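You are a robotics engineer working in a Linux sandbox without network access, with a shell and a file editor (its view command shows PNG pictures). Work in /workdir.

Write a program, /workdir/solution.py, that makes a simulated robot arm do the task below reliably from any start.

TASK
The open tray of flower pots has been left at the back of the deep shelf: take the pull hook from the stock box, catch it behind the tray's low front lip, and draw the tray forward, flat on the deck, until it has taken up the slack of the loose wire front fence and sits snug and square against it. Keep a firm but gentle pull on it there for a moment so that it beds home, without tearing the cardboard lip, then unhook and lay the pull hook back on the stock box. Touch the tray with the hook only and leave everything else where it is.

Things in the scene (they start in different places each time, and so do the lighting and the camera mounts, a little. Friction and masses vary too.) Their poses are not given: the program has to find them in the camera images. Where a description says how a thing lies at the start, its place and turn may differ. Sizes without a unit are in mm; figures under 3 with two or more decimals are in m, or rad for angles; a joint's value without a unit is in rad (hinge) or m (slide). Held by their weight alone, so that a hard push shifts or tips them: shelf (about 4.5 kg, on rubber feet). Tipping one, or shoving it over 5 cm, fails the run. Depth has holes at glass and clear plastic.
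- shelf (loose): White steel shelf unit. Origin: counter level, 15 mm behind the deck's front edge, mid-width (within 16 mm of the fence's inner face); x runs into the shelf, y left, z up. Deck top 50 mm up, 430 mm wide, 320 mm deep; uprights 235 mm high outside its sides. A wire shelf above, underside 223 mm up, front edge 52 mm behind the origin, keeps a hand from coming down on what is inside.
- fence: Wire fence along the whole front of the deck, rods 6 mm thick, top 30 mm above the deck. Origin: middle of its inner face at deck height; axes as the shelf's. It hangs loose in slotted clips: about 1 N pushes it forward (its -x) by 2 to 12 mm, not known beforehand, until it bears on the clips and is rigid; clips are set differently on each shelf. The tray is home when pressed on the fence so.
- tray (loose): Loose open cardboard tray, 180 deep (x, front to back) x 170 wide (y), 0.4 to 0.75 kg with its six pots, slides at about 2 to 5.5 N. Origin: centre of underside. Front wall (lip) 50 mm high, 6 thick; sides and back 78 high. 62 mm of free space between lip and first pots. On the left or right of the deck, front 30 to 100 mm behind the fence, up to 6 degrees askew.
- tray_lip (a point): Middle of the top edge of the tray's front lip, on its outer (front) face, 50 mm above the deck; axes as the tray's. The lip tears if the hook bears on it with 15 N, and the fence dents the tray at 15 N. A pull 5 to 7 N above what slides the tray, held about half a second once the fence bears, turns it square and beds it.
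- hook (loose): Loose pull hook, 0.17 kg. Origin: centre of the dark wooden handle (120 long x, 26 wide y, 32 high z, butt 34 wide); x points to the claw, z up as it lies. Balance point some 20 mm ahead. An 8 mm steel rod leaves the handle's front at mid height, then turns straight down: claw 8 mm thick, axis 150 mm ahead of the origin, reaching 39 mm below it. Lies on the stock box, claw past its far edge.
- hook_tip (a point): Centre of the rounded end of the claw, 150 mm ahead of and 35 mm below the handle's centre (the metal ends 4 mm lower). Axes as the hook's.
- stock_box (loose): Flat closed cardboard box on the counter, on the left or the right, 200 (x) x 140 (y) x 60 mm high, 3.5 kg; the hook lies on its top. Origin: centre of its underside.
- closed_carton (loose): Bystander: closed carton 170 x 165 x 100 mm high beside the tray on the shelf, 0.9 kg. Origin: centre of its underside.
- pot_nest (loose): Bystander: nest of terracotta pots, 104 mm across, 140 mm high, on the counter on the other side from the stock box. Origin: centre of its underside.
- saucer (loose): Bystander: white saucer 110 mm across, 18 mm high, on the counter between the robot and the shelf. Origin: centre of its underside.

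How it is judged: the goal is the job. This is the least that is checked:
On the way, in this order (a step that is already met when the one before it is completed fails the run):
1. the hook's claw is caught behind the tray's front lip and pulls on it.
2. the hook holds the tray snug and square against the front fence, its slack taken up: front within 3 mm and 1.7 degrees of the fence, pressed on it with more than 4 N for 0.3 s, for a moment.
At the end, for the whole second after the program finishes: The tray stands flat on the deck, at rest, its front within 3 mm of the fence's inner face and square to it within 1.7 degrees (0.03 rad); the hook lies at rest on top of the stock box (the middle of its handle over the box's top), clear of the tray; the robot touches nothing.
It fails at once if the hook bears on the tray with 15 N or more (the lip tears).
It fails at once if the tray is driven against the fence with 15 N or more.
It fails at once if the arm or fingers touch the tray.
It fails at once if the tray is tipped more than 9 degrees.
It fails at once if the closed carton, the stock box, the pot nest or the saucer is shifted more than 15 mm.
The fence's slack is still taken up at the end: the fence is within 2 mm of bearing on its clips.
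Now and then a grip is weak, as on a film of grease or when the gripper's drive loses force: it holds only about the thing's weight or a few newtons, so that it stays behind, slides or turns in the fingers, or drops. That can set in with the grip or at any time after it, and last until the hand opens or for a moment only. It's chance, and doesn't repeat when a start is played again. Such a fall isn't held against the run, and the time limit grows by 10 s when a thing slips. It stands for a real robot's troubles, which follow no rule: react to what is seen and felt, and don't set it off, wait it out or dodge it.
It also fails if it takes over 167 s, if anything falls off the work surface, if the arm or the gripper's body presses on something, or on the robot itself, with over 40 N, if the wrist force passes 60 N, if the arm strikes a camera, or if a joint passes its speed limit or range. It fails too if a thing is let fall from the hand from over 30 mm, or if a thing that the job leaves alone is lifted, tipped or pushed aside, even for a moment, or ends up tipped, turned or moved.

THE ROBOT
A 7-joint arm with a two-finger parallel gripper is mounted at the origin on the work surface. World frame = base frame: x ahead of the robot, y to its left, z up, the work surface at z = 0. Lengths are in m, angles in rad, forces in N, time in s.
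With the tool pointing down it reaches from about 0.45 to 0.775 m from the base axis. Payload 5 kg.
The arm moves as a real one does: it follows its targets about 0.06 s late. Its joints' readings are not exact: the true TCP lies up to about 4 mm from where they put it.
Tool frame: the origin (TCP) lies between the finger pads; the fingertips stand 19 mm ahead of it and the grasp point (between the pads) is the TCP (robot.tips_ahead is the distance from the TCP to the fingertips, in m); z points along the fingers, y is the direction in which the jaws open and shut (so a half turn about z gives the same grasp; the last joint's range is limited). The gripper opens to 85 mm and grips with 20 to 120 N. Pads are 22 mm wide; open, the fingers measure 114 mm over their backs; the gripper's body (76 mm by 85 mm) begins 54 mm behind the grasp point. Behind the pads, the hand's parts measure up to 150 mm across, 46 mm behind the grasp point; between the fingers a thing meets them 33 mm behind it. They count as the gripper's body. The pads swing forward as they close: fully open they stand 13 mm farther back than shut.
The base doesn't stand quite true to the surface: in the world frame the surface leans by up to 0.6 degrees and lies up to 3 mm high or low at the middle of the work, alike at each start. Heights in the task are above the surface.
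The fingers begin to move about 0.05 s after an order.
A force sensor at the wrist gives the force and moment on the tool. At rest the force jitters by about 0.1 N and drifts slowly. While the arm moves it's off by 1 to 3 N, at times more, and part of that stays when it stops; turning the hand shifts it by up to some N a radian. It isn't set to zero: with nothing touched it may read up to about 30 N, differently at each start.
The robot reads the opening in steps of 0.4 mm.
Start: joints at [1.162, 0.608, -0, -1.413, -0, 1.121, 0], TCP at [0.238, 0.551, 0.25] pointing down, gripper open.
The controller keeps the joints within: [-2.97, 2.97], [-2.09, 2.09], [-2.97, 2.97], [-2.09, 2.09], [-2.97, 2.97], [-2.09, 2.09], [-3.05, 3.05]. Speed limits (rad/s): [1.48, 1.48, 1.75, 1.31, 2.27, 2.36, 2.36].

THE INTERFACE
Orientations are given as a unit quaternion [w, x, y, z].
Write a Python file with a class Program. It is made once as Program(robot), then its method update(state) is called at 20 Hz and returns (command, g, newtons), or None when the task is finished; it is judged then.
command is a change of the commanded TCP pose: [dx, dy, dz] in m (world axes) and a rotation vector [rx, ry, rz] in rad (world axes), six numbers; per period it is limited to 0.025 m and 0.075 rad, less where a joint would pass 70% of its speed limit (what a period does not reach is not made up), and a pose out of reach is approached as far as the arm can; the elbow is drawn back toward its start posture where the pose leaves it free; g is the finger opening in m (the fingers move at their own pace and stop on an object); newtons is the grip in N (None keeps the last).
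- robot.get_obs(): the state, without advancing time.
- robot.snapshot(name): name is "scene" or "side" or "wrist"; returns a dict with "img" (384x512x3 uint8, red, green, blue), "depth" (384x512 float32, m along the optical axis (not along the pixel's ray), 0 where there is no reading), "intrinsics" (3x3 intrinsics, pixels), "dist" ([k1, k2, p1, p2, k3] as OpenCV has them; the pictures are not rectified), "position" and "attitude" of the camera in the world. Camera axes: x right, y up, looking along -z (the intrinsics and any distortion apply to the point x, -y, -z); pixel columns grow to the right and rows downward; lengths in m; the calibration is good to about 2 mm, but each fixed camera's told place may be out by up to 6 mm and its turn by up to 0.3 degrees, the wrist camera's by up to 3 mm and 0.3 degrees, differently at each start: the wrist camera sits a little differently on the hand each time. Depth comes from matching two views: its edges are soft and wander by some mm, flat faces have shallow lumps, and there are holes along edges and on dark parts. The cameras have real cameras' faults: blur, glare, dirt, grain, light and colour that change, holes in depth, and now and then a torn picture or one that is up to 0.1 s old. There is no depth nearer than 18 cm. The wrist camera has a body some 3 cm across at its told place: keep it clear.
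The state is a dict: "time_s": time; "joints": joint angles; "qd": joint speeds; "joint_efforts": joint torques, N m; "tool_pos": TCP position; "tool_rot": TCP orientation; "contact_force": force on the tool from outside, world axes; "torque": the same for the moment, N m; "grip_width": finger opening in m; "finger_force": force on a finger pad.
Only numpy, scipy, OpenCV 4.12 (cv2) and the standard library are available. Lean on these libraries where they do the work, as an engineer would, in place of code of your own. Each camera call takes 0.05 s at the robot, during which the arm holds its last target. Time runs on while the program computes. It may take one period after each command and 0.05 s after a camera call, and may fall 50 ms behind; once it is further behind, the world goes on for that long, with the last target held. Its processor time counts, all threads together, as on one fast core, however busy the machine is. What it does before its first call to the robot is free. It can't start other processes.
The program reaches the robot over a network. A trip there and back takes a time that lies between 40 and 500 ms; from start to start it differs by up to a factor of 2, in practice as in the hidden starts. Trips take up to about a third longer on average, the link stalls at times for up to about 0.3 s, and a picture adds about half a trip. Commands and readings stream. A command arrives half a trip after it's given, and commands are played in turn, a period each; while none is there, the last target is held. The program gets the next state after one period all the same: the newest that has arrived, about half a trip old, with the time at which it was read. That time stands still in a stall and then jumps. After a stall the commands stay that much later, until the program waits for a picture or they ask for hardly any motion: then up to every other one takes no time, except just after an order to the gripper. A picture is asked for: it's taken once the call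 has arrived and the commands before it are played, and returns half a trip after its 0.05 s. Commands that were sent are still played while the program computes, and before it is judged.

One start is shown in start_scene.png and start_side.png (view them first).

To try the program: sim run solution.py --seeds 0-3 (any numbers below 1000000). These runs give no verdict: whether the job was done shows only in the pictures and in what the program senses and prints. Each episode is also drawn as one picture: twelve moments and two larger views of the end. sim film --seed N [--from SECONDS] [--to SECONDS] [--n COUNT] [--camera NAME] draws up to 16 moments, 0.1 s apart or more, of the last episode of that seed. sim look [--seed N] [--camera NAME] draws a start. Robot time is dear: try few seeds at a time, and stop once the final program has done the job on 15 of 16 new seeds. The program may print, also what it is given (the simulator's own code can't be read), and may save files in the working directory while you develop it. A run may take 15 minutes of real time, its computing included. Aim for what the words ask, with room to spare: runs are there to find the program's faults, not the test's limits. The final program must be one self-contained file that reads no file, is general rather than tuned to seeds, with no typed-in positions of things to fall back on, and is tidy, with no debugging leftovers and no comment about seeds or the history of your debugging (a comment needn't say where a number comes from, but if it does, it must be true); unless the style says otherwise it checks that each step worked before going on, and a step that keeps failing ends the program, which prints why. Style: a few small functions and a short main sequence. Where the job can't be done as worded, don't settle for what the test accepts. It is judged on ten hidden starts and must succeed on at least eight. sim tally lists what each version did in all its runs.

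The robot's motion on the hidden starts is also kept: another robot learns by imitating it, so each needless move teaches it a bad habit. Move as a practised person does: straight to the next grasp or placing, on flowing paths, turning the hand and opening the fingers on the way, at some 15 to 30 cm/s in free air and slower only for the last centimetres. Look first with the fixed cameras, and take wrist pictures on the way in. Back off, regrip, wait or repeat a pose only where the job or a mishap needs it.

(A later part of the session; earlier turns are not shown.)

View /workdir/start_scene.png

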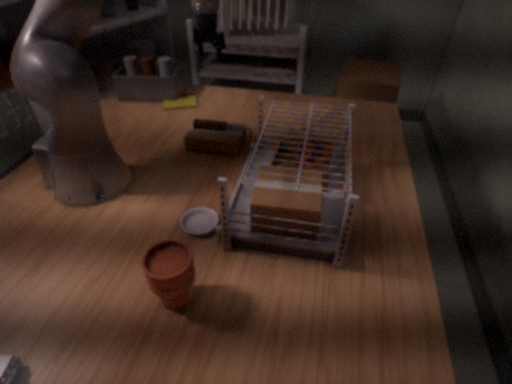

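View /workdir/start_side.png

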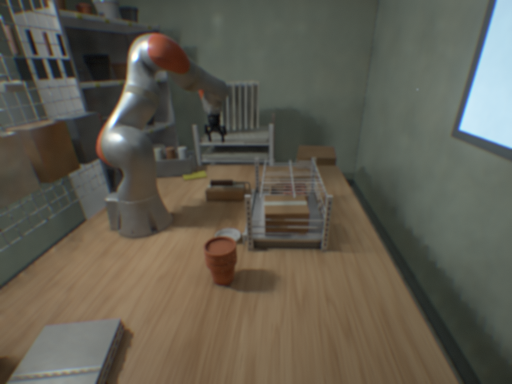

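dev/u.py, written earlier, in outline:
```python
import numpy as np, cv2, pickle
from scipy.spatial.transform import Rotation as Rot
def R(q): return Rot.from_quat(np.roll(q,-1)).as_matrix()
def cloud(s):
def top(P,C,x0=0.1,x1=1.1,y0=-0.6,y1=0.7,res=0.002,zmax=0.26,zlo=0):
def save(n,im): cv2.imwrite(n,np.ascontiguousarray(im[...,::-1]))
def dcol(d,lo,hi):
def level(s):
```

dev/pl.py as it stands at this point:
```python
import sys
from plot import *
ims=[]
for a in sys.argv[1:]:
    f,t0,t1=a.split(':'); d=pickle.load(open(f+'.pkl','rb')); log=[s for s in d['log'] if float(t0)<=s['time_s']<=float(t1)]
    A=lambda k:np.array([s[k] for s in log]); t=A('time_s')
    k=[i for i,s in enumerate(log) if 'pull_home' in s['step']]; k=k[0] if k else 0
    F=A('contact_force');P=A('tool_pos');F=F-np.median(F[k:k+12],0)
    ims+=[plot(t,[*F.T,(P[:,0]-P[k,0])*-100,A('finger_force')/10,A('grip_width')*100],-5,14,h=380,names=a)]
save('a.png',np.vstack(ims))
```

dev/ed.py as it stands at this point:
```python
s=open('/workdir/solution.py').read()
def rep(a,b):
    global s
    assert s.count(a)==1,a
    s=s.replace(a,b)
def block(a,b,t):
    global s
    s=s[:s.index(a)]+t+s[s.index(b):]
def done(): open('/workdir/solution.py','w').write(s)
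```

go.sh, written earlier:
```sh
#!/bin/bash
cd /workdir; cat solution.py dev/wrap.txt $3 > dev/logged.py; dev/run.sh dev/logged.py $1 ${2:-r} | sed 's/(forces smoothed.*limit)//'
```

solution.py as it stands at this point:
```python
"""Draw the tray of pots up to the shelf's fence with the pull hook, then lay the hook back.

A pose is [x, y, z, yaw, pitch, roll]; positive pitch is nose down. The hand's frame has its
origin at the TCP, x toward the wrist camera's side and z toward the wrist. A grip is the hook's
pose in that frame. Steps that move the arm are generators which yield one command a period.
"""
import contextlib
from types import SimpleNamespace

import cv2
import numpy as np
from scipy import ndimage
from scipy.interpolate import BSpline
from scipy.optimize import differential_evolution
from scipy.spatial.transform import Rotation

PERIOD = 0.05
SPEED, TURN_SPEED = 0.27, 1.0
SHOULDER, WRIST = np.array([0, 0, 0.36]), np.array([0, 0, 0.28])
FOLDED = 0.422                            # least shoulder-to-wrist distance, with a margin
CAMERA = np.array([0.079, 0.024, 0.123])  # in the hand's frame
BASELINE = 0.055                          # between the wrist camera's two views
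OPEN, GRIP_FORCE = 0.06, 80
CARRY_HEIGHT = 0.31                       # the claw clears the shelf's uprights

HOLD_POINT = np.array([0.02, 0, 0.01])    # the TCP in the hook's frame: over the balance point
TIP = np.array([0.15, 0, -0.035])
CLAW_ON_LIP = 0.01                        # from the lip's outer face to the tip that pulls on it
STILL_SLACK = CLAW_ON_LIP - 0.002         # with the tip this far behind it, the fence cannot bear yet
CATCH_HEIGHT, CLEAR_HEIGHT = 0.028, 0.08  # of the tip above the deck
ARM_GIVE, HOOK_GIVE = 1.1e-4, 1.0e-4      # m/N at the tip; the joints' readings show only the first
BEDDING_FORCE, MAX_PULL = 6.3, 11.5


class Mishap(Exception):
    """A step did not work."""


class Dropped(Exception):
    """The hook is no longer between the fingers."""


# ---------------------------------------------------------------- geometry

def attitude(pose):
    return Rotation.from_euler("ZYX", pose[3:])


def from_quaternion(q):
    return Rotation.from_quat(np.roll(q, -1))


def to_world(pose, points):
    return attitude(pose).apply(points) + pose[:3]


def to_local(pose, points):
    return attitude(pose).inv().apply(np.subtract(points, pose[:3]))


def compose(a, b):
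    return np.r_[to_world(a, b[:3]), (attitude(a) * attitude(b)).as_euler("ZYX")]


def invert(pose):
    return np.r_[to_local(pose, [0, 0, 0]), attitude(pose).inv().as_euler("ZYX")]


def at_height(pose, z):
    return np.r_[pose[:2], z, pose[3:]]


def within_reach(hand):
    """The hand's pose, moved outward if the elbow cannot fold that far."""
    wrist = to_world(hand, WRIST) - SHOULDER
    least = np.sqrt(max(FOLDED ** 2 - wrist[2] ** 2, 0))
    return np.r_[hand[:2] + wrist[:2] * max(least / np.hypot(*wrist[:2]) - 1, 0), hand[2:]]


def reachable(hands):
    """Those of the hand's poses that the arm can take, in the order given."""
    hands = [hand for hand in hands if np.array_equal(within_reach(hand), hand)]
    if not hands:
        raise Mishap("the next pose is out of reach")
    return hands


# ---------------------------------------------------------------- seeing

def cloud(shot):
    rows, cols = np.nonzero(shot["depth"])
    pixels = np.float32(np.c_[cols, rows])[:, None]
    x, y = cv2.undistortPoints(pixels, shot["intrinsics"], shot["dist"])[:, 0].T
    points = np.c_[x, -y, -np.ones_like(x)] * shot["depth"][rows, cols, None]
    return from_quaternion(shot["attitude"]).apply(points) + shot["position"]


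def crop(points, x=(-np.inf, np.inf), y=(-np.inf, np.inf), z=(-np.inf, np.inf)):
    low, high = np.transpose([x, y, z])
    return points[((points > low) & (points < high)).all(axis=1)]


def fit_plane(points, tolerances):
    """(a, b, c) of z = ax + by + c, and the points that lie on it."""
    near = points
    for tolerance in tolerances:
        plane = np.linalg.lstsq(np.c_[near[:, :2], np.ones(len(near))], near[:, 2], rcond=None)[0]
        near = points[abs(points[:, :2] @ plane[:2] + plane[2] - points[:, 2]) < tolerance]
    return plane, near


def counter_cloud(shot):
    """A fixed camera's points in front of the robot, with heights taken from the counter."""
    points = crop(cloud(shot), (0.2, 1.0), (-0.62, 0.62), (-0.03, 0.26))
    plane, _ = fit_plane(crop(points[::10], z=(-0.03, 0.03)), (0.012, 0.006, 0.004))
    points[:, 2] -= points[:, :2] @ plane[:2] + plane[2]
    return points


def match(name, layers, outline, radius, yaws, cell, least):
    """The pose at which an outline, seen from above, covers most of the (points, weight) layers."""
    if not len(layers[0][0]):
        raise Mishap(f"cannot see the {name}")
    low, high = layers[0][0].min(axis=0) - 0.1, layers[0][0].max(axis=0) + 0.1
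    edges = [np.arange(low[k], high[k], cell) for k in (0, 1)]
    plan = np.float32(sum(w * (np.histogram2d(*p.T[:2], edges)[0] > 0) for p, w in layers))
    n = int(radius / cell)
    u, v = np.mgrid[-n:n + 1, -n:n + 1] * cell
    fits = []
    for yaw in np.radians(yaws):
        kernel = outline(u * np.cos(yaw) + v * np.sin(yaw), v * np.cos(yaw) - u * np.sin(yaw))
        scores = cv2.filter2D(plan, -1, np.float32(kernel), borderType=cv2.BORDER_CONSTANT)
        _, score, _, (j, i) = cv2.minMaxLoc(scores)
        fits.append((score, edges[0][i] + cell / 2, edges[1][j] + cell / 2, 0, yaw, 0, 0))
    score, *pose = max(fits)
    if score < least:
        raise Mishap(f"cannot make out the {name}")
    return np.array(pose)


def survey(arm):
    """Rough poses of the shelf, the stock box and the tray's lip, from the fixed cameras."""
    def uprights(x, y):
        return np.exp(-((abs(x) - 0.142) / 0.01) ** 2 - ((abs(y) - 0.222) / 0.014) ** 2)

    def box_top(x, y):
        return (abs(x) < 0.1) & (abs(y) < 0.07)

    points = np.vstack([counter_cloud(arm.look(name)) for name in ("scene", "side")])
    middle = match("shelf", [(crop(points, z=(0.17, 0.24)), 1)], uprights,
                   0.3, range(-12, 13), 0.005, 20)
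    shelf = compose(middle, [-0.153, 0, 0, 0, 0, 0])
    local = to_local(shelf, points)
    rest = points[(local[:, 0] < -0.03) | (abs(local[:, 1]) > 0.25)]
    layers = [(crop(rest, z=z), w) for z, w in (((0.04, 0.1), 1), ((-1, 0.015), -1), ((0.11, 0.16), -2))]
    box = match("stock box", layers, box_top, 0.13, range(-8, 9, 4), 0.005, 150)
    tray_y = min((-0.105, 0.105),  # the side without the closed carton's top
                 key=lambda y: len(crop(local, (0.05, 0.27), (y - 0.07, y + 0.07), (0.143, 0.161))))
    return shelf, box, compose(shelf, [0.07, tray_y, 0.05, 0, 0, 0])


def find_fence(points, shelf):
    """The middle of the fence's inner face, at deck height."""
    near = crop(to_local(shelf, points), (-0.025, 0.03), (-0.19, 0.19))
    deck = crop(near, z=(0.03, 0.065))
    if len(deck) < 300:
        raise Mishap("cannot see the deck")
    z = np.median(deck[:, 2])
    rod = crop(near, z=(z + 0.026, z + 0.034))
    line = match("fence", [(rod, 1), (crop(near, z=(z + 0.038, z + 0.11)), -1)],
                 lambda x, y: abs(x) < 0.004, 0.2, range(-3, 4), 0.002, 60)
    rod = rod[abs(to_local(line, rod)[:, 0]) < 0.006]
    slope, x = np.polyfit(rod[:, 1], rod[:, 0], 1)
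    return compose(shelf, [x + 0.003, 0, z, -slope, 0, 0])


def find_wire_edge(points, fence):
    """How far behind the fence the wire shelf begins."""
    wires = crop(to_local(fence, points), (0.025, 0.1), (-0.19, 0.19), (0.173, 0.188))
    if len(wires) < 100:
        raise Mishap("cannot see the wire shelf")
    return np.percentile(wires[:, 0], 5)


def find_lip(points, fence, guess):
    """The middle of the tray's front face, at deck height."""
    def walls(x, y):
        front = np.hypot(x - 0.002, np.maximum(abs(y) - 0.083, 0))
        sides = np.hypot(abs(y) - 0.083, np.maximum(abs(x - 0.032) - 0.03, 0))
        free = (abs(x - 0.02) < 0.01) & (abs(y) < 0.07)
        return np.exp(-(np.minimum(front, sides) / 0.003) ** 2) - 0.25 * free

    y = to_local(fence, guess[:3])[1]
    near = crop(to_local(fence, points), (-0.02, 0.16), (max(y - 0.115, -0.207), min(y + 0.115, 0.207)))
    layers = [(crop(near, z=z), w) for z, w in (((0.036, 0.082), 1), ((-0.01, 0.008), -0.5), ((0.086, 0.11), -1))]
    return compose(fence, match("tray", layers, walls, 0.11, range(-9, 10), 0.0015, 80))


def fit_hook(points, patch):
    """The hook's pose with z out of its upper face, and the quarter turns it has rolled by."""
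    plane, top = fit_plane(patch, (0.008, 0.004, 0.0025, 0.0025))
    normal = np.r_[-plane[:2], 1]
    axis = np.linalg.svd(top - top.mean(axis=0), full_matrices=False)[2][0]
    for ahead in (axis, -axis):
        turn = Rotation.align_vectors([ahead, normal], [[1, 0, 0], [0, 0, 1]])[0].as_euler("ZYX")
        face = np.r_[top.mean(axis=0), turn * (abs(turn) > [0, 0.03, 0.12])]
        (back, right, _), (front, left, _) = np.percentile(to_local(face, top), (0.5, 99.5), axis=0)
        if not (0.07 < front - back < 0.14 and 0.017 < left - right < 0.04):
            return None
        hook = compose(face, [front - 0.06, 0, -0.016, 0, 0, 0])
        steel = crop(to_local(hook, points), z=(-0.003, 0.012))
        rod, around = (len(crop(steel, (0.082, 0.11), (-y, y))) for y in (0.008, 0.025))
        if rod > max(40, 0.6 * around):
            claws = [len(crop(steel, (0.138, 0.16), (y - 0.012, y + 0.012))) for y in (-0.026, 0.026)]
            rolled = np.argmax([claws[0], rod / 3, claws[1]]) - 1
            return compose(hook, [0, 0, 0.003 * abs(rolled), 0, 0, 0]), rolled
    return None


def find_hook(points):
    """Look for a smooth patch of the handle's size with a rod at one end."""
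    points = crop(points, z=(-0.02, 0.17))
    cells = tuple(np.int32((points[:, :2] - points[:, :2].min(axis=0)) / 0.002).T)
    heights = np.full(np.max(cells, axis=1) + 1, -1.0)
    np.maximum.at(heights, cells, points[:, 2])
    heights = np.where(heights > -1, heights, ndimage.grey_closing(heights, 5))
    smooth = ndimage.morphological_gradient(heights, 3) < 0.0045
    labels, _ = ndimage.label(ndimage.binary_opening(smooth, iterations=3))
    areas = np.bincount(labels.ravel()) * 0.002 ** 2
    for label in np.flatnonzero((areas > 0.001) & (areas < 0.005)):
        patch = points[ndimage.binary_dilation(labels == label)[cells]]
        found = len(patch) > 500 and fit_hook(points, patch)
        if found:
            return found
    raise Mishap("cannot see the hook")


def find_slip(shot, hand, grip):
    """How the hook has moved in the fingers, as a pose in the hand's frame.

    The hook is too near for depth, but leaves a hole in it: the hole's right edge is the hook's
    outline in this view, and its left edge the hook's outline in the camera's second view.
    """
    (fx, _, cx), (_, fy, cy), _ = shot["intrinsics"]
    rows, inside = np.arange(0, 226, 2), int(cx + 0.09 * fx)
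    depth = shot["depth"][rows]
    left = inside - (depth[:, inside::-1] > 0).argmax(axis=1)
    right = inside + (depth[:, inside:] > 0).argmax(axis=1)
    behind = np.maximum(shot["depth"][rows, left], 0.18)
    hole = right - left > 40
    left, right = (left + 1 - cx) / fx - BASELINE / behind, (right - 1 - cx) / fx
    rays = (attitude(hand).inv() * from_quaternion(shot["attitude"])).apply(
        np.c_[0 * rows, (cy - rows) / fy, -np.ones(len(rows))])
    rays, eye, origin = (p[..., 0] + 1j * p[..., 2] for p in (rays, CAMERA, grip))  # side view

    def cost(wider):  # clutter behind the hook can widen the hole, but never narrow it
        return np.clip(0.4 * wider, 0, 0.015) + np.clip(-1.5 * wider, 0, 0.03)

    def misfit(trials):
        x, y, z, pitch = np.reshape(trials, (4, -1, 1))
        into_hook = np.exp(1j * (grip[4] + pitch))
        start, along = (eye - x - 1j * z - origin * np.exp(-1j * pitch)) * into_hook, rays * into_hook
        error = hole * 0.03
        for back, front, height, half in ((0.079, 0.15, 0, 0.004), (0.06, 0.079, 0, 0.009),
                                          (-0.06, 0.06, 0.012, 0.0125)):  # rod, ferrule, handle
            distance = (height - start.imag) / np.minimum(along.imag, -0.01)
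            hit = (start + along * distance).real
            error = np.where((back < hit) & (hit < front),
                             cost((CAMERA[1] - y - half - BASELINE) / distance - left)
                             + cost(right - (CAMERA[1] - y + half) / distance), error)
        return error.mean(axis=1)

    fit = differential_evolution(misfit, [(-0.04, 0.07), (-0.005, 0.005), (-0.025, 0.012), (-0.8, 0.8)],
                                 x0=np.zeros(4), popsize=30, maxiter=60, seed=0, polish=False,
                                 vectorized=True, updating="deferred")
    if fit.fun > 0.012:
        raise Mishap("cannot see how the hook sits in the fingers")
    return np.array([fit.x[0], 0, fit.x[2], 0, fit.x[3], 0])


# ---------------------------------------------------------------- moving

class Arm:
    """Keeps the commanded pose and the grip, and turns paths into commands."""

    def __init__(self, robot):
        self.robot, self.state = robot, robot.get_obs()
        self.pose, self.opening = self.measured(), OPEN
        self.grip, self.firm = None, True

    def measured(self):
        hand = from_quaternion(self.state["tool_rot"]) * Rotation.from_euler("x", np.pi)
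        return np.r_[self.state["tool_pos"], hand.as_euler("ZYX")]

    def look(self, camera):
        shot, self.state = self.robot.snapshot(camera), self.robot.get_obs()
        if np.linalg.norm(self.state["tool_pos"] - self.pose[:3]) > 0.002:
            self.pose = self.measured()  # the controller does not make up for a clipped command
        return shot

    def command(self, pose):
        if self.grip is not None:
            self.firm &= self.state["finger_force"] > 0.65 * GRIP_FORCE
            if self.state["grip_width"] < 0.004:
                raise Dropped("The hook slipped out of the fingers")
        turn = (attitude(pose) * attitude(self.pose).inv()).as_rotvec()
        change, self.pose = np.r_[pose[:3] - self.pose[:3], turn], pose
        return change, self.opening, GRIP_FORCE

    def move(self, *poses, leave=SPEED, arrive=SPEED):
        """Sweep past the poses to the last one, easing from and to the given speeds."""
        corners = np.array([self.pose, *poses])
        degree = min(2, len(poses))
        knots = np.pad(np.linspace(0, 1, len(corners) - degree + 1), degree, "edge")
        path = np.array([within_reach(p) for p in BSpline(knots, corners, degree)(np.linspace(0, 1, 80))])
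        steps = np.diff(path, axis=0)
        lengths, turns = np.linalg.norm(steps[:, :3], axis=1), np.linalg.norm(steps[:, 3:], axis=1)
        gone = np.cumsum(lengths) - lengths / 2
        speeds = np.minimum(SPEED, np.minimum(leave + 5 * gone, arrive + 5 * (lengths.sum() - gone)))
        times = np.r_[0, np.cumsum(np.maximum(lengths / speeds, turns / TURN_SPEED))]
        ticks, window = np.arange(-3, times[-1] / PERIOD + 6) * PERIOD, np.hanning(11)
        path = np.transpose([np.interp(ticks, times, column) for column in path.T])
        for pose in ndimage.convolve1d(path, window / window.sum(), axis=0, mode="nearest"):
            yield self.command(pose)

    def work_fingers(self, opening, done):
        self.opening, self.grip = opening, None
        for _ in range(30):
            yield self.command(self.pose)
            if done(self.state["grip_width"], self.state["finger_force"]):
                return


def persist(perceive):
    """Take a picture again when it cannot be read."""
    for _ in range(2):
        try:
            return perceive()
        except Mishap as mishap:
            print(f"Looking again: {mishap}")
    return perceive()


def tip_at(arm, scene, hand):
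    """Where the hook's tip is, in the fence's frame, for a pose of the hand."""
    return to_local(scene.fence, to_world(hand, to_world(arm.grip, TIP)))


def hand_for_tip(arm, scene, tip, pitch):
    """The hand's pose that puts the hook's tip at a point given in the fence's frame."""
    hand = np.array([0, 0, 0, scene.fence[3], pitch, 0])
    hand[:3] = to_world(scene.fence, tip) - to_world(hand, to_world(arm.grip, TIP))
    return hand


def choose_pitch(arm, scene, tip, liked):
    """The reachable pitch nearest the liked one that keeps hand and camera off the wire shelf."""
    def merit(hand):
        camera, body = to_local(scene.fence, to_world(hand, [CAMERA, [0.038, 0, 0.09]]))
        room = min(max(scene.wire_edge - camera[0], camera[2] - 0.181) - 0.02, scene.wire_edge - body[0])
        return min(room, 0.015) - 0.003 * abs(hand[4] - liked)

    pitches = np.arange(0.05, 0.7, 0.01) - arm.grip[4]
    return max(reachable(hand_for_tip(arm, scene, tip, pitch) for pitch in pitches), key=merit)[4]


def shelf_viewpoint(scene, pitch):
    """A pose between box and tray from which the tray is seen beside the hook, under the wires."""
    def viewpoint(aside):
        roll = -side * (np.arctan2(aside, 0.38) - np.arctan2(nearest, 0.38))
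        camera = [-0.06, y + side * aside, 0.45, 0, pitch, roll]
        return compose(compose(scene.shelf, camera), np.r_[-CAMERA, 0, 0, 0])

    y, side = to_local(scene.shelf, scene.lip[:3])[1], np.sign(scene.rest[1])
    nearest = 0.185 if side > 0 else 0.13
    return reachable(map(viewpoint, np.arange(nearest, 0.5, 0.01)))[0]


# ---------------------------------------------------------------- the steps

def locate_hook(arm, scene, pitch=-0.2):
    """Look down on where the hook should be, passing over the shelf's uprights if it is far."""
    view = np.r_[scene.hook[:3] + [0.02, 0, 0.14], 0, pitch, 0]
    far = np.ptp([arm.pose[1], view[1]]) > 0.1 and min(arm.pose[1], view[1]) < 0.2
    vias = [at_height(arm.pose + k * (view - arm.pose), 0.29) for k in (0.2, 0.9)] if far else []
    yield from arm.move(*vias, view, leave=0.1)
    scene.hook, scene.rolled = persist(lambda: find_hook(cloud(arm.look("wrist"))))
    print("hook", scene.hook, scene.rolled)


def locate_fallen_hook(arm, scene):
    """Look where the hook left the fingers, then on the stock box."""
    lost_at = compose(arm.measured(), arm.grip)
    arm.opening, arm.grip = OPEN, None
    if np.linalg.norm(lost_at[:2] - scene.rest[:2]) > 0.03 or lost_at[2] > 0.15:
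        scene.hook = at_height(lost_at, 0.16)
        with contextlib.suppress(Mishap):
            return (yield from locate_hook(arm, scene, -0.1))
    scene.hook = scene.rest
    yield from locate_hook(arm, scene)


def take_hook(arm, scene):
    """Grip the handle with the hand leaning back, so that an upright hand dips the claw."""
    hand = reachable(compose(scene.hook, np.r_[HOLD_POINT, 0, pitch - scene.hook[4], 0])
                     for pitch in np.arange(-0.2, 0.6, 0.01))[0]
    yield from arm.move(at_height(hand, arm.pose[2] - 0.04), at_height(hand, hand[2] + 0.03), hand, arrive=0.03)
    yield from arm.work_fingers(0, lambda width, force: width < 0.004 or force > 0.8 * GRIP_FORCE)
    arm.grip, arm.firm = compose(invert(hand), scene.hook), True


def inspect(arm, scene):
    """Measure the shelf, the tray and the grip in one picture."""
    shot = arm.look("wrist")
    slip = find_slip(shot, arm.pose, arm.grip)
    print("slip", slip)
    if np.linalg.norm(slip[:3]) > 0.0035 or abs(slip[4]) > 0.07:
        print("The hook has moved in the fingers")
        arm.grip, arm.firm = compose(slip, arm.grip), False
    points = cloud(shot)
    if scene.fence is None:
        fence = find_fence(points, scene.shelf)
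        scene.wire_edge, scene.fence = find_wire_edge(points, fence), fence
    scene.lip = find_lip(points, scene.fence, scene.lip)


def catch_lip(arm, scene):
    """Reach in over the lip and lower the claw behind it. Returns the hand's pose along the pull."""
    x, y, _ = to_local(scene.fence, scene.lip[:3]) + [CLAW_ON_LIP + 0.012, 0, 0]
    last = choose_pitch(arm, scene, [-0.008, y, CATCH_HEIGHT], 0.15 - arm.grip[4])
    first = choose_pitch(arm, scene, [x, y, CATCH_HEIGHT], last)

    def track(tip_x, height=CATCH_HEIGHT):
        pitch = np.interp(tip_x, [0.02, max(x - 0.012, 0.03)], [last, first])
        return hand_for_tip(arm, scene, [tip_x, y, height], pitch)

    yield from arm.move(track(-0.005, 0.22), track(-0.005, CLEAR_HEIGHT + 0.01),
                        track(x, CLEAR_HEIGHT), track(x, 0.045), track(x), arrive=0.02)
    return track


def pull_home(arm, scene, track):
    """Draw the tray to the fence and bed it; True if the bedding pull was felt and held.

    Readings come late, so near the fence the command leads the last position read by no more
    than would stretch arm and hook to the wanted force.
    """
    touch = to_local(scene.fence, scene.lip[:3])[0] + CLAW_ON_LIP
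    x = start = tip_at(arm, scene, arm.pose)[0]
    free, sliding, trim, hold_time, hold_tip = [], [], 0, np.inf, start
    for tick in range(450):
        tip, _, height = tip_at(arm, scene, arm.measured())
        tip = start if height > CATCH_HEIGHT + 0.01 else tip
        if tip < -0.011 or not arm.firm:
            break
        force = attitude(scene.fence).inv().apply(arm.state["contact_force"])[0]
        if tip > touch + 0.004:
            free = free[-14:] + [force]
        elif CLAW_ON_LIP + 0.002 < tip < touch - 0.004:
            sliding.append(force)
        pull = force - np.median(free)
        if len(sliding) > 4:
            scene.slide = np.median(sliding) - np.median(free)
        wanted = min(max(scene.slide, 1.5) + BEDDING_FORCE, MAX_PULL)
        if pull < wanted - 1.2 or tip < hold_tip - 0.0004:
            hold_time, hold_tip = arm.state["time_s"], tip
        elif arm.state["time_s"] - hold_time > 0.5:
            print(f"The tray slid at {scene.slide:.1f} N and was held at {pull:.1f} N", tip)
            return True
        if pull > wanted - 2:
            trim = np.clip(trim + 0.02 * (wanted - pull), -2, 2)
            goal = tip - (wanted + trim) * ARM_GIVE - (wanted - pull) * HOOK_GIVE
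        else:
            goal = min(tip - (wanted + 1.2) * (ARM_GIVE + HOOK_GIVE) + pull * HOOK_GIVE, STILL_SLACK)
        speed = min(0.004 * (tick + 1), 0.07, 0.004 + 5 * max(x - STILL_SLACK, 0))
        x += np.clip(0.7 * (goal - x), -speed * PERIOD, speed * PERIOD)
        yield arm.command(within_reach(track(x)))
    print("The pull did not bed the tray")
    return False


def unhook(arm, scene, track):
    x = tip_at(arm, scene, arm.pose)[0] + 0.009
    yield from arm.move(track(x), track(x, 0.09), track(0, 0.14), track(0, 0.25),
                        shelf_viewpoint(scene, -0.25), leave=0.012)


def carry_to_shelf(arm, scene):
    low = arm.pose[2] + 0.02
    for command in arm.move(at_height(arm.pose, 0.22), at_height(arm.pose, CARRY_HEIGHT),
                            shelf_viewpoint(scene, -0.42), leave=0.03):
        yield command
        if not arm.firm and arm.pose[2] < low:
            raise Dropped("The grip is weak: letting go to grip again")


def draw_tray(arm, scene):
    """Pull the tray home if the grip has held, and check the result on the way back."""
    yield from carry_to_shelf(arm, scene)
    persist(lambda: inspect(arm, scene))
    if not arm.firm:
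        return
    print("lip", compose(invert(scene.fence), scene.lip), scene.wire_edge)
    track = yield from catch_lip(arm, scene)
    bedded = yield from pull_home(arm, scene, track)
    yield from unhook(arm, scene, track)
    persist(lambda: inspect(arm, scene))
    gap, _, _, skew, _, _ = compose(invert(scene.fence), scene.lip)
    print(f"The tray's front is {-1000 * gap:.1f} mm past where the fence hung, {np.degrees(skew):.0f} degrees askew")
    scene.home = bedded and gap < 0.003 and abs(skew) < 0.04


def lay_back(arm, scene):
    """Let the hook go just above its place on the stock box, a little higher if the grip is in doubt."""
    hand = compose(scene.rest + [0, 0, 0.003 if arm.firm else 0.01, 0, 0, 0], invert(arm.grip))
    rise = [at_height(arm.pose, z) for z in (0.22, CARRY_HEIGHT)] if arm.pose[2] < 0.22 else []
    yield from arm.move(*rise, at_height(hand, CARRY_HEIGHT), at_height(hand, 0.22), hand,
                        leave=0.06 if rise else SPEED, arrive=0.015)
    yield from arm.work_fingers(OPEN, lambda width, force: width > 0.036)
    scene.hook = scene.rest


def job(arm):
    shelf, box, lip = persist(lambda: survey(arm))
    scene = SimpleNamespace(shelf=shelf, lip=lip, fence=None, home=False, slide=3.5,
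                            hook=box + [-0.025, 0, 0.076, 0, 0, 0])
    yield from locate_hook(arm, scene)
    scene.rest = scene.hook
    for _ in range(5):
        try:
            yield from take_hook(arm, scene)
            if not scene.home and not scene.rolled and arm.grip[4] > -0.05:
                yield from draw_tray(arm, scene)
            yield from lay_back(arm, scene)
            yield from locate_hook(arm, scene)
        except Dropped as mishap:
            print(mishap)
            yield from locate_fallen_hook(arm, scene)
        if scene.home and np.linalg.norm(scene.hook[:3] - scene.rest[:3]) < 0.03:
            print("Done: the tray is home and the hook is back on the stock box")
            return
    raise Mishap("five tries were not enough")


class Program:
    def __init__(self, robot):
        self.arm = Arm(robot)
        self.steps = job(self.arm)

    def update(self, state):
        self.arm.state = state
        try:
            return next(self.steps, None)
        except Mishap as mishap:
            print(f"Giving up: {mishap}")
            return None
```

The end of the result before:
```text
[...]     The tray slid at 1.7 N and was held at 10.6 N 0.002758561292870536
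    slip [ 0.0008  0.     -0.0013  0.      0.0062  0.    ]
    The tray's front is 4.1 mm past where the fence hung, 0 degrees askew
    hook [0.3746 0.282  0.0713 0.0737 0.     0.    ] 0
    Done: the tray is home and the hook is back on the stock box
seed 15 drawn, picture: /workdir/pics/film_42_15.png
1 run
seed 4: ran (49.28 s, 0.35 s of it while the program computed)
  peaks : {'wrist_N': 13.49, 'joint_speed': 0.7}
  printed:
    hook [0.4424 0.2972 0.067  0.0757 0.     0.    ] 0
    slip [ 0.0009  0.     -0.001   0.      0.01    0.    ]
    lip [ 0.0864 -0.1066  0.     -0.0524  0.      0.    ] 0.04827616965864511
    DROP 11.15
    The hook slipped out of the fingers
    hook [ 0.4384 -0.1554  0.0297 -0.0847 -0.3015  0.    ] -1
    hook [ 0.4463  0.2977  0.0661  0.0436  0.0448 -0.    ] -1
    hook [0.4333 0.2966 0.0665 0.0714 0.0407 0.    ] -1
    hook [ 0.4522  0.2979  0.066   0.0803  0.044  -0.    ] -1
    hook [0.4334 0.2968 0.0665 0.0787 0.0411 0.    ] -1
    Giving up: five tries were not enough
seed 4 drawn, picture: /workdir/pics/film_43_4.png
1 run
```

```bash
cd /workdir/dev; cat > shots.py <<'E'
import sys; from u import *
rows=[]
for a in sys.argv[1:]:
    f,k=a.split(':'); s=pickle.load(open(f+'.pkl','rb'))['shots'][int(k)]; print(a,s['t'],s['pose'].round(3))
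    rows.append(np.hstack([s['img'],dcol(s['depth'],.18,.5)]))
save('b.png',np.vstack([np.hstack(rows[i:i+2]) for i in range(0,len(rows),2)]))
E
python3 shots.py da10:3 db15:4 dc4:4 dc4:5; python3 pl.py db15:10:45; cd ..; sim film --seed 15 --from 13 --to 21 --n 12 --camera scene
```

View /workdir/dev/b.png

View /workdir/dev/a.png

```text
da10:3 10.8167 [ 0.421  0.204  0.3    0.    -0.1    0.   ]
db15:4 16.45 [ 0.486  0.23   0.3    0.    -0.1    0.   ]
dc4:4 14.7167 [ 0.538 -0.18   0.3    0.    -0.1    0.   ]
dc4:5 24.3083 [ 0.462  0.297  0.207  0.    -0.2    0.   ]
picture: /workdir/pics/part_0_15.png
```

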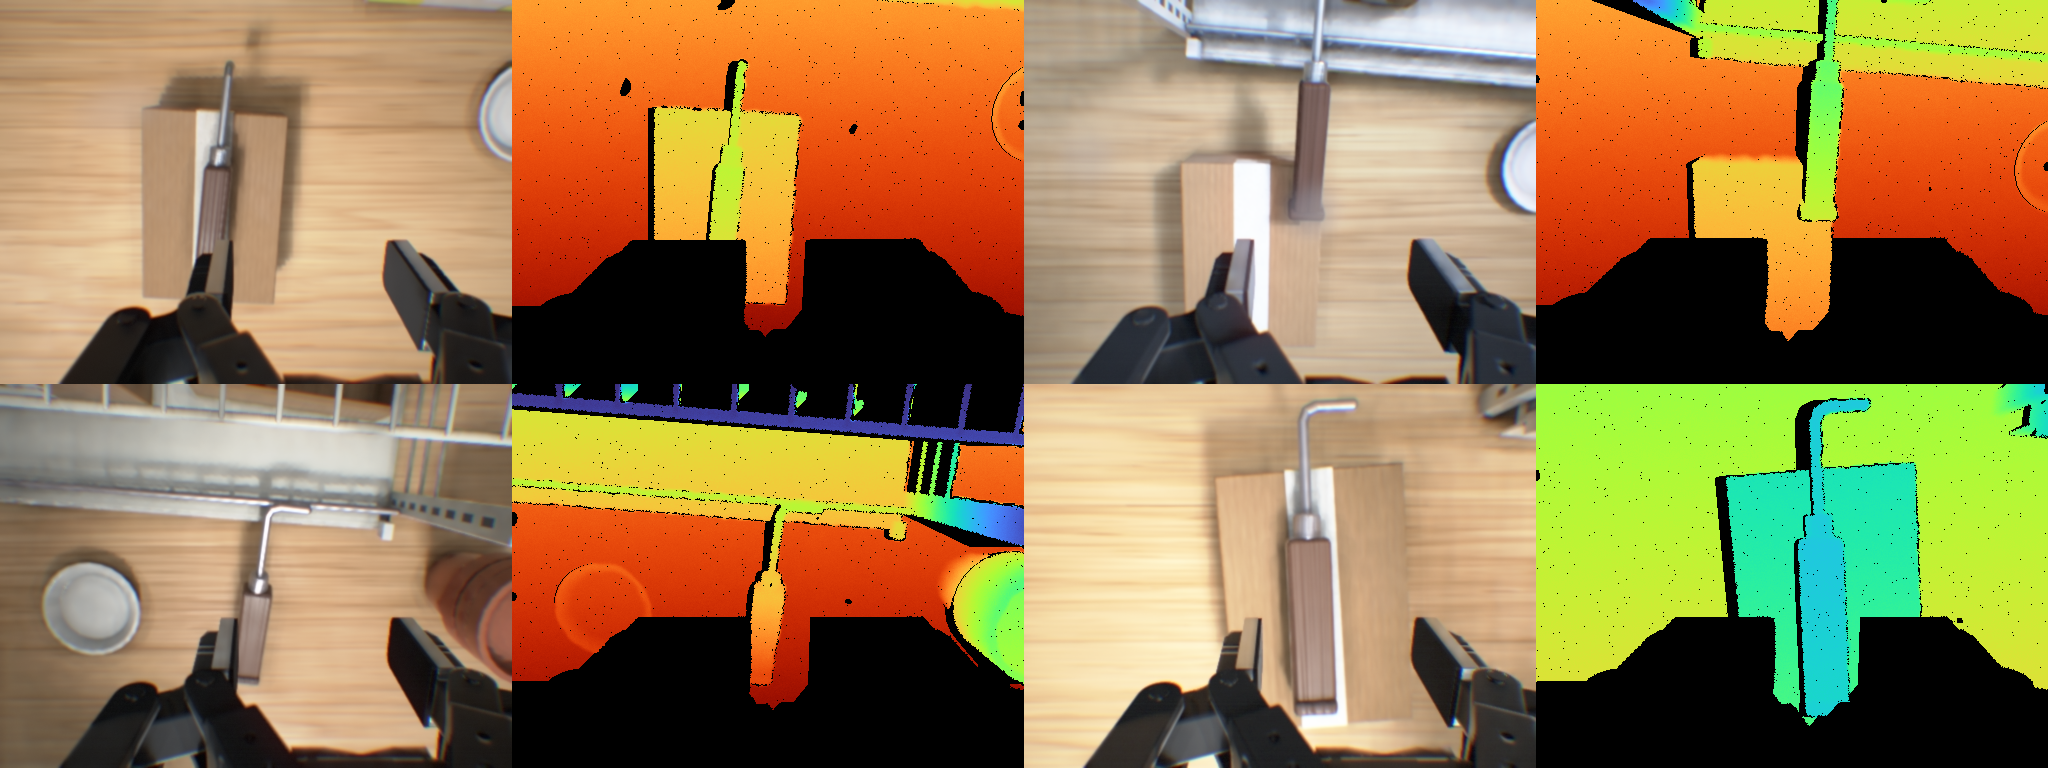

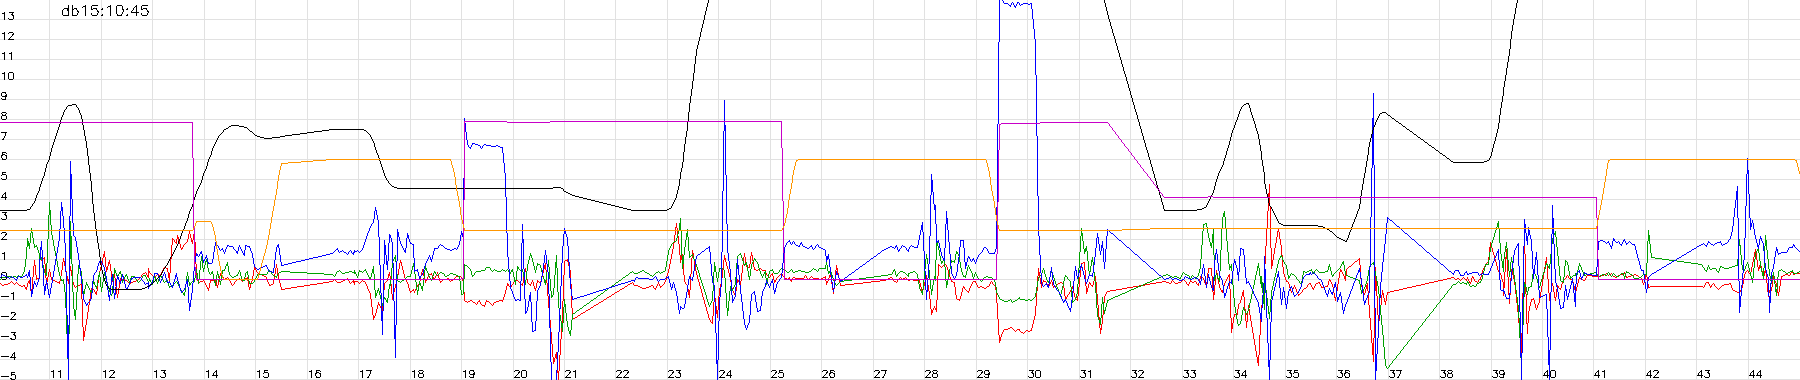

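```bash
cd /workdir/dev; python3 - <<'E'
import ed
from ed import *
block("STILL_SLACK =","CATCH_HEIGHT, CLEAR_HEIGHT =","STILL_SLACK = 0.007                       # with the tip this far behind it, the fence is still loose\n")
rep('''    normal = np.r_[-plane[:2], 1]
''','''    if len(top) < 400:
        return None
    normal = np.r_[-plane[:2], 1]
''')
rep('''        patch = points[ndimage.binary_dilation(labels == label)[cells]]
        found = len(patch) > 500 and fit_hook(points, patch)
''','''        found = fit_hook(points, points[ndimage.binary_dilation(labels == label)[cells]])
''')
rep('"""The hook is no longer between the fingers."""','"""The fingers have lost the hook."""')
ed.s=ed.s[:ed.s.index("class Arm:")]+'''class Arm:
    """Keeps the commanded pose and the grip, and turns paths into commands."""

    def __init__(self, robot):
        self.robot, self.state = robot, robot.get_obs()
        self.pose, self.opening = self.measured(), OPEN
        self.grip, self.firm = None, False

    def read(self, state):
        self.state = state
        self.firm &= state["finger_force"] > 0.8 * GRIP_FORCE

    def measured(self):
        hand = from_quaternion(self.state["tool_rot"]) * Rotation.from_euler("x", np.pi)
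        return np.r_[self.state["tool_pos"], hand.as_euler("ZYX")]

    def look(self, camera):
        shot = self.robot.snapshot(camera)
        self.read(self.robot.get_obs())
        if np.linalg.norm(self.state["tool_pos"] - self.pose[:3]) > 0.002 and max(abs(self.state["qd"])) < 0.02:
            self.pose = self.measured()  # the controller does not make up for a clipped command
        return shot

    def command(self, pose):
        if self.grip is not None and self.state["grip_width"] < 0.004:
            raise Dropped("The hook slipped out of the fingers")
        turn = (attitude(pose) * attitude(self.pose).inv()).as_rotvec()
        change, self.pose = np.r_[pose[:3] - self.pose[:3], turn], pose
        return change, self.opening, GRIP_FORCE

    def move(self, *poses, leave=0.15, speed=SPEED, arrive=0.06):
        """Sweep past the poses to the last one, easing from and to the given speeds."""
        corners = np.array([self.pose, *poses])
        degree = min(2, len(poses))
        knots = np.pad(np.linspace(0, 1, len(corners) - degree + 1), degree, "edge")
        path = np.array([within_reach(p) for p in BSpline(knots, corners, degree)(np.linspace(0, 1, 80))])
        steps = np.diff(path, axis=0)
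        lengths, turns = np.linalg.norm(steps[:, :3], axis=1), np.linalg.norm(steps[:, 3:], axis=1)
        gone = np.cumsum(lengths) - lengths / 2
        speeds = np.minimum(speed, np.minimum(leave + 5 * gone, arrive + 5 * (lengths.sum() - gone)))
        times = np.r_[0, np.cumsum(np.maximum(lengths / speeds, turns / TURN_SPEED))]
        ticks, window = np.arange(-3, times[-1] / PERIOD + 5) * PERIOD, np.hanning(11)
        path = np.transpose([np.interp(ticks, times, column) for column in path.T])
        for pose in ndimage.convolve1d(path, window / window.sum(), axis=0, mode="nearest"):
            yield self.command(pose)

    def close(self):
        """Close the fingers and wait until they press firmly, or plainly do not."""
        self.opening = 0
        for _ in range(35):
            yield self.command(self.pose)
            self.firm = self.state["finger_force"] > 0.9 * GRIP_FORCE
            if self.firm:
                return

    def release(self):
        self.opening, self.grip = OPEN, None
        for _ in range(60):
            yield self.command(self.pose)
            if self.state["grip_width"] > 0.036:
                return
        raise Mishap("the fingers do not open")


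def persist(perceive):
    """Take a picture again when it cannot be read."""
    for _ in range(2):
        try:
            return perceive()
        except Mishap as mishap:
            print(f"Looking again: {mishap}")
    return perceive()


def tip_at(arm, scene, hand):
    """Where the hook's tip is, in the fence's frame, for a pose of the hand."""
    return to_local(scene.fence, to_world(hand, to_world(arm.grip, TIP)))


def feel(arm, scene):
    """The tip's distance behind the fence, its height, and the force reading along the pull."""
    x, _, z = tip_at(arm, scene, arm.measured())
    return x, z, attitude(scene.fence).inv().apply(arm.state["contact_force"])[0]


def hand_for_tip(arm, scene, tip, pitch):
    """The hand's pose that puts the hook's tip at a point given in the fence's frame."""
    hand = np.array([0, 0, 0, scene.fence[3], pitch, 0])
    hand[:3] = to_world(scene.fence, tip) - to_world(hand, to_world(arm.grip, TIP))
    return hand


def choose_pitch(arm, scene, tip, liked):
    """The reachable pitch nearest the liked one that keeps hand and camera off the wire shelf."""
    def merit(hand):
        camera, body = to_local(scene.fence, to_world(hand, [CAMERA, [0.038, 0, 0.09]]))
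        camera_room = max(scene.wire_edge - camera[0], camera[2] - WIRE_TOP) - 0.02
        return min(camera_room, scene.wire_edge - body[0], 0.015) - 0.003 * abs(hand[4] - liked)

    pitches = np.arange(0.05, 0.7, 0.01) - arm.grip[4]
    return max(reachable(hand_for_tip(arm, scene, tip, pitch) for pitch in pitches), key=merit)[4]


def shelf_viewpoint(scene, pitch):
    """A pose between box and tray from which the tray is seen beside the hook, under the wires."""
    def viewpoint(aside):
        roll = -scene.side * (np.arctan2(aside, 0.38) - np.arctan2(nearest, 0.38))
        camera = [-0.06, y + scene.side * aside, 0.45, 0, pitch, roll]
        return compose(compose(scene.shelf, camera), np.r_[-CAMERA, 0, 0, 0])

    y = to_local(scene.shelf, scene.lip[:3])[1]
    nearest = 0.185 if scene.side > 0 else 0.13
    return reachable(map(viewpoint, np.arange(nearest, 0.5, 0.01)))[0]


def way_up(arm, scene):
    """Poses that lift a hook just gripped, drawing it out first if it fell under the wire shelf."""
    x, y, _ = tip_at(arm, scene, arm.pose)
    if x < 0.01 or abs(y) > 0.215:
        return [at_height(arm.pose, z) for z in (0.22, CARRY_HEIGHT)]
    out = reachable(hand_for_tip(arm, scene, [0, y, 0.1], pitch)
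                    for pitch in np.arange(arm.pose[4], 0.8, 0.01))[0]
    return [at_height(arm.pose, arm.pose[2] + 0.06), out, at_height(out, CARRY_HEIGHT + 0.04)]


# ---------------------------------------------------------------- the steps

def locate_hook(arm, scene, guess, pitch=-0.2):
    """Look down on where the hook should be, passing over the shelf's uprights if it is far."""
    def perceive():
        scene.points = cloud(arm.look("wrist"))
        scene.hook, scene.rolled = find_hook(scene.points)

    view = compose(guess, [0.02, 0, 0.14, 0, pitch, 0])
    far = abs(arm.pose[1] - view[1]) > 0.15 and min(arm.pose[1], view[1]) < 0.2
    vias = [at_height(arm.pose + k * (view - arm.pose), 0.29) for k in (0.2, 0.9)] if far else []
    yield from arm.move(*vias, view)
    persist(perceive)


def locate_fallen_hook(arm, scene):
    """Look on the stock box and around where the hook left the fingers, the likelier place first."""
    x, y = compose(arm.measured(), arm.grip)[:2]
    arm.opening, arm.grip = OPEN, None
    views = [([x + dx, y + dy, 0.21, 0, 0, 0], pitch)
             for dx, dy, pitch in ((0, 0, -0.1), (-0.05, 0.08, 0.1), (0.05, -0.08, -0.15))]
    views.insert(int(np.hypot(*scene.rest[:2] - [x, y]) > 0.1), (scene.rest, -0.2))
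    for guess, pitch in views:
        with contextlib.suppress(Mishap):
            return (yield from locate_hook(arm, scene, guess, pitch))
    raise Mishap("cannot find the fallen hook")


def take_hook(arm, scene):
    """Grip the handle with the hand leaning back, so that an upright hand dips the claw."""
    hand = reachable(compose(scene.hook, np.r_[HOLD_POINT, 0, pitch - scene.hook[4], 0])
                     for pitch in np.arange(-0.2, 0.6, 0.01))[0]
    if len(crop(to_local(hand, scene.points), (-0.038, 0.038), (-0.06, 0.06), (0.046, 0.3))) > 300:
        raise Mishap("there is no room for the hand over the hook")
    yield from arm.move(at_height(hand, arm.pose[2] - 0.04), at_height(hand, hand[2] + 0.03), hand, arrive=0.03)
    yield from arm.close()
    arm.grip = compose(invert(hand), scene.hook)


def carry(arm, scene, *poses, arrive=0.06):
    """Lift the hook and take it along the poses. A grip felt to be weak at once is given up."""
    low = arm.pose[2] + 0.02
    lifted = False
    for command in arm.move(*way_up(arm, scene), *poses, leave=0.03, arrive=arrive):
        yield command
        lifted |= arm.pose[2] > low
        if not (arm.firm or lifted):
            raise Dropped("The grip is weak: letting go to grip again")


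def check_grip(arm):
    """Take a wrist picture, and correct the grip if the hook has moved in the fingers."""
    shot = arm.look("wrist")
    if arm.state["grip_width"] < 0.004:
        raise Dropped("The hook slipped out of the fingers")
    slip = find_slip(shot, arm.pose, arm.grip)
    if np.linalg.norm(slip[:3]) > 0.0035 or abs(slip[4]) > 0.06:
        print("The hook has moved in the fingers")
        arm.grip, arm.firm = compose(slip, arm.grip), False
    return shot


def inspect(arm, scene):
    """Measure the grip, the tray and, the first time, the shelf in one picture."""
    points = cloud(check_grip(arm))
    if scene.wire_edge is None:
        scene.fence = find_fence(points, scene.shelf)
        scene.wire_edge = find_wire_edge(points, scene.fence)
    scene.lip = find_lip(points, scene.fence, scene.lip)


def catch_lip(arm, scene):
    """Reach in over the lip and lower the claw behind it. Returns the hand's pose along the pull."""
    x, y, _ = to_local(scene.fence, scene.lip[:3]) + [CLAW_ON_LIP + OVERREACH, 0, 0]
    last = choose_pitch(arm, scene, [-0.01, y, CATCH_HEIGHT], 0.15 - arm.grip[4])
    first = choose_pitch(arm, scene, [x, y, CATCH_HEIGHT], last)

    def track(tip_x, height=CATCH_HEIGHT):
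        pitch = np.interp(tip_x, [0.02, max(x, 0.03)], [last, first])
        return hand_for_tip(arm, scene, [tip_x, y, height], pitch)

    yield from arm.move(track(-0.005, 0.22), track(-0.005, CLEAR_HEIGHT + 0.01),
                        track(x, CLEAR_HEIGHT), track(x, 0.045), track(x), arrive=0.02)
    return track


def slide_tray(arm, scene, track):
    """Draw the tray up to the loose fence, feeling what slides it. Returns the force's zero."""
    touch = tip_at(arm, scene, arm.pose)[0] - OVERREACH
    readings = []
    for command in arm.move(track(STILL_SLACK), leave=0.015, speed=0.07, arrive=0.01):
        yield command
        readings.append(feel(arm, scene))
        if not arm.firm:
            break
    x, z, force = np.transpose(readings)
    down = z < CATCH_HEIGHT + 0.01
    free, sliding = force[down & (x > touch + 0.003)], force[down & (x < touch - 0.005)]
    zero = np.median(free if len(free) else force)
    if len(sliding) > 3:
        scene.slide = np.median(sliding) - zero
    return zero


def bed_tray(arm, scene, track, zero):
    """Take up the fence's slack and hold the tray on it; True if the pull was felt and held.

    Readings come late, so the command leads the last position read by no more than would
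    stretch arm and hook to the wanted force.
    """
    wanted = min(max(scene.slide, 1.5) + BEDDING_FORCE, MAX_PULL)
    x, trim, hold_time, hold_tip = STILL_SLACK, 0, np.inf, np.inf
    deadline = arm.state["time_s"] + 20
    while arm.firm and x > -0.013 and arm.state["time_s"] < deadline:
        tip, _, force = feel(arm, scene)
        lack = wanted - (force - zero)
        if lack > 1.2 or tip < hold_tip - 0.0004:
            hold_time, hold_tip = arm.state["time_s"], tip
        elif arm.state["time_s"] - hold_time > 0.5:
            print(f"The tray slid at {scene.slide:.1f} N and was held at {force - zero:.1f} N")
            return True
        if lack < 2.5:
            trim = np.clip(trim + 0.02 * lack, -2, 2)
        goal = tip - (wanted + trim) * ARM_GIVE - lack * HOOK_GIVE
        x += np.clip(0.7 * (goal - x), -0.0003, 0.0003 * (lack < 0))
        yield arm.command(track(x))
    print("The pull did not bed the tray")
    return False


def unhook(arm, scene, track, view):
    x = tip_at(arm, scene, arm.pose)[0] + 0.011
    yield from arm.move(track(x), track(x, 0.09), track(0, 0.12), track(0, 0.25), view, leave=0.012)


def draw_tray(arm, scene):
    """Pull the tray home if the grip has held, and check the result on the way back."""
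    yield from carry(arm, scene, shelf_viewpoint(scene, LOOK_DEEP))
    persist(lambda: inspect(arm, scene))
    if not arm.firm:
        return
    track = yield from catch_lip(arm, scene)
    zero = yield from slide_tray(arm, scene, track)
    bedded = yield from bed_tray(arm, scene, track, zero)
    yield from unhook(arm, scene, track, shelf_viewpoint(scene, LOOK_FRONT if bedded else LOOK_DEEP))
    persist(lambda: inspect(arm, scene))
    gap, _, _, skew, _, _ = compose(invert(scene.fence), scene.lip)
    print(f"The tray is {-1000 * gap:.1f} mm past where the fence hung, {np.degrees(skew):.0f} degrees askew")
    scene.home = bedded and gap < 0.003 and abs(skew) < 0.03


def lay_down(arm, scene, place):
    """Let the hook go just above a place on the stock box, then look how it lies."""
    def hand(height):
        return compose(at_height(place, place[2] + height), invert(arm.grip))

    above = at_height(hand(0), CARRY_HEIGHT)
    if arm.pose[2] < 0.22:
        yield from carry(arm, scene, above)
        if not arm.firm:
            persist(lambda: check_grip(arm))
    yield from arm.move(above, hand(0.14), hand(0.003 if arm.firm else 0.01), arrive=0.015)
    yield from arm.release()
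    yield from locate_hook(arm, scene, place)


def turn_upright(arm, scene):
    """Lay a hook that fell on its side across the box, and roll it by its round, overhanging rod."""
    def on_rod(roll, back=0, lift=0):
        return compose(compose(scene.hook, [0.12, 0, lift, 0, 0, roll]), [0, 0, back + 0.005, 0, 0, 0])

    across = np.r_[scene.box[:2], scene.rest[2], scene.side * np.pi / 2, 0, 0]
    yield from lay_down(arm, scene, across)
    roll = scene.rolled * np.pi / 4
    yield from arm.move(on_rod(roll, 0.12), on_rod(roll, 0.04), on_rod(roll), arrive=0.03)
    yield from arm.close()
    yield from arm.move(on_rod(roll, lift=0.015), on_rod(-roll, lift=0.015), on_rod(-roll, lift=0.012))
    yield from arm.release()
    yield from arm.move(on_rod(-roll, 0.06, 0.012))
    yield from locate_hook(arm, scene, across)


def job(arm):
    scene = persist(lambda: survey(arm))
    yield from locate_hook(arm, scene, scene.box + [-0.025, 0, 0.076, 0, 0, 0])
    scene.rest = np.r_[scene.hook[:4], 0, 0]
    for _ in range(TRIES):
        try:
            yield from take_hook(arm, scene)
            if scene.rolled:
                yield from turn_upright(arm, scene)
                continue
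            if not scene.home and arm.grip[4] > -0.05:  # gripped nose up, it is laid down first
                yield from draw_tray(arm, scene)
            yield from lay_down(arm, scene, scene.rest)
        except Dropped as dropped:
            print(dropped)
            yield from locate_fallen_hook(arm, scene)
        if scene.home and np.linalg.norm(scene.hook[:3] - scene.rest[:3]) < 0.03:
            print("Done: the tray is home and the hook is back on the stock box")
            return
    raise Mishap(f"the job was not done after gripping the hook {TRIES} times")


class Program:
    def __init__(self, robot):
        self.arm = Arm(robot)
        self.steps = job(self.arm)

    def update(self, state):
        self.arm.read(state)
        try:
            return next(self.steps, None)
        except Mishap as mishap:
            print(f"Giving up: {mishap}")
            return None
'''
rep("    return shelf, box, compose(shelf, [0.07, tray_y, 0.05, 0, 0, 0])",'''    return SimpleNamespace(shelf=shelf, box=box, side=np.sign(box[1]), fence=at_height(shelf, 0.05),
                           lip=compose(shelf, [0.07, tray_y, 0.05, 0, 0, 0]),
                           wire_edge=None, slide=3.0, home=False)''')
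rep("Rough poses of the shelf, the stock box and the tray's lip, from the fixed cameras.","The scene as the fixed cameras show it; wrist pictures and the pull refine it later.")
block("CARRY_HEIGHT =","class Mishap",'''CARRY_HEIGHT = 0.31                       # the claw clears the shelf's uprights
LOOK_DEEP, LOOK_FRONT = -0.42, -0.25      # the hand's pitch to see into the shelf, or its front
TRIES = 6

HOLD_POINT = np.array([0.02, 0, 0.01])    # the TCP in the hook's frame: over the balance point
TIP = np.array([0.15, 0, -0.035])
CLAW_ON_LIP = 0.01                        # from the lip's outer face to the tip that pulls on it
OVERREACH = 0.012                         # how much farther in the claw comes down
STILL_SLACK = 0.007                       # with the tip this far behind it, the fence is still loose
CATCH_HEIGHT, CLEAR_HEIGHT = 0.028, 0.08  # of the tip above the deck
WIRE_TOP = 0.181                          # above the deck
ARM_GIVE, HOOK_GIVE = 1.1e-4, 1.0e-4      # m/N at the tip; the joints' readings show only the first
BEDDING_FORCE, MAX_PULL = 6.3, 11.5       # above what slides the tray, and in all


''')
done()
E
cat >> wrap.txt <<'E'
def _spy(name,fmt):
    f=globals()[name]
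    def g(*a):
        r=f(*a); print('  ',name,fmt(a,r)); return r
    globals()[name]=g
_spy('find_slip',lambda a,r:r[::2]); _spy('find_hook',lambda a,r:(r[0],int(r[1]))); _spy('find_lip',lambda a,r:compose(invert(a[1]),r)[[0,1,3]]); _spy('find_wire_edge',lambda a,r:round(r,4))
E
sed -i "s/pull_home/slide_tray/" pl.py dropB.txt; sed -i 's/>75/>100/' wrap.txt
./go.sh 4 dc dev/dropC.txt; ./go.sh 15 db dev/dropB.txt
```

```text
seed 4: stopped at 37.74 s: the force at the wrist passed 60 N (37.74 s, 0.33 s of it while the program computed)
  peaks : {'wrist_N': 60.33, 'joint_speed': 0.7}
  printed:
       find_hook (array([0.4423, 0.2971, 0.0671, 0.0715, 0.    , 0.    ]), 0)
       find_slip [ 0.0009 -0.0012  0.0101]
       find_wire_edge 0.0483
       find_lip [ 0.0855 -0.1076 -0.0698]
    DROP 11.2
    The hook slipped out of the fingers
       find_hook (array([ 0.4446, -0.2014,  0.0285,  0.359 , -0.317 , -0.    ]), -1)
       find_hook (array([0.4423, 0.295 , 0.067 , 1.5706, 0.0391, 0.    ]), -1)
       find_hook (array([0.3548, 0.3335, 0.0404, 0.3249, 0.    , 0.    ]), -1)
seed 4 drawn, picture: /workdir/pics/film_44_4.png
1 run
seed 15: ran (41.53 s, 0.68 s of it while the program computed)
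  peaks : {'wrist_N': 17.5, 'joint_speed': 0.52}
  printed:
       find_hook (array([0.375 , 0.2788, 0.0711, 0.0573, 0.    , 0.    ]), 0)
       find_slip [ 0.0001 -0.0011  0.015 ]
       find_wire_edge 0.0463
       find_lip [0.0684 0.1006 0.    ]
    DROP 12.45
    The pull did not bed the tray
    The hook slipped out of the fingers
       find_hook (array([ 0.4923,  0.23  ,  0.0801, -0.0615, -0.1326,  0.    ]), 0)
       find_slip [ 0.0005 -0.0007  0.0197]
       find_lip [0.0323 0.101  0.    ]
    The tray slid at 1.6 N and was held at 8.1 N
       find_slip [ 0.0009 -0.0005  0.0224]
       find_lip [-0.0027  0.1016  0.    ]
    The tray is 2.7 mm past where the fence hung, 0 degrees askew
       find_hook (array([0.374 , 0.2818, 0.0713, 0.0468, 0.    , 0.    ]), 0)
    Done: the tray is home and the hook is back on the stock box
seed 15 drawn, picture: /workdir/pics/film_45_15.png
1 run
```

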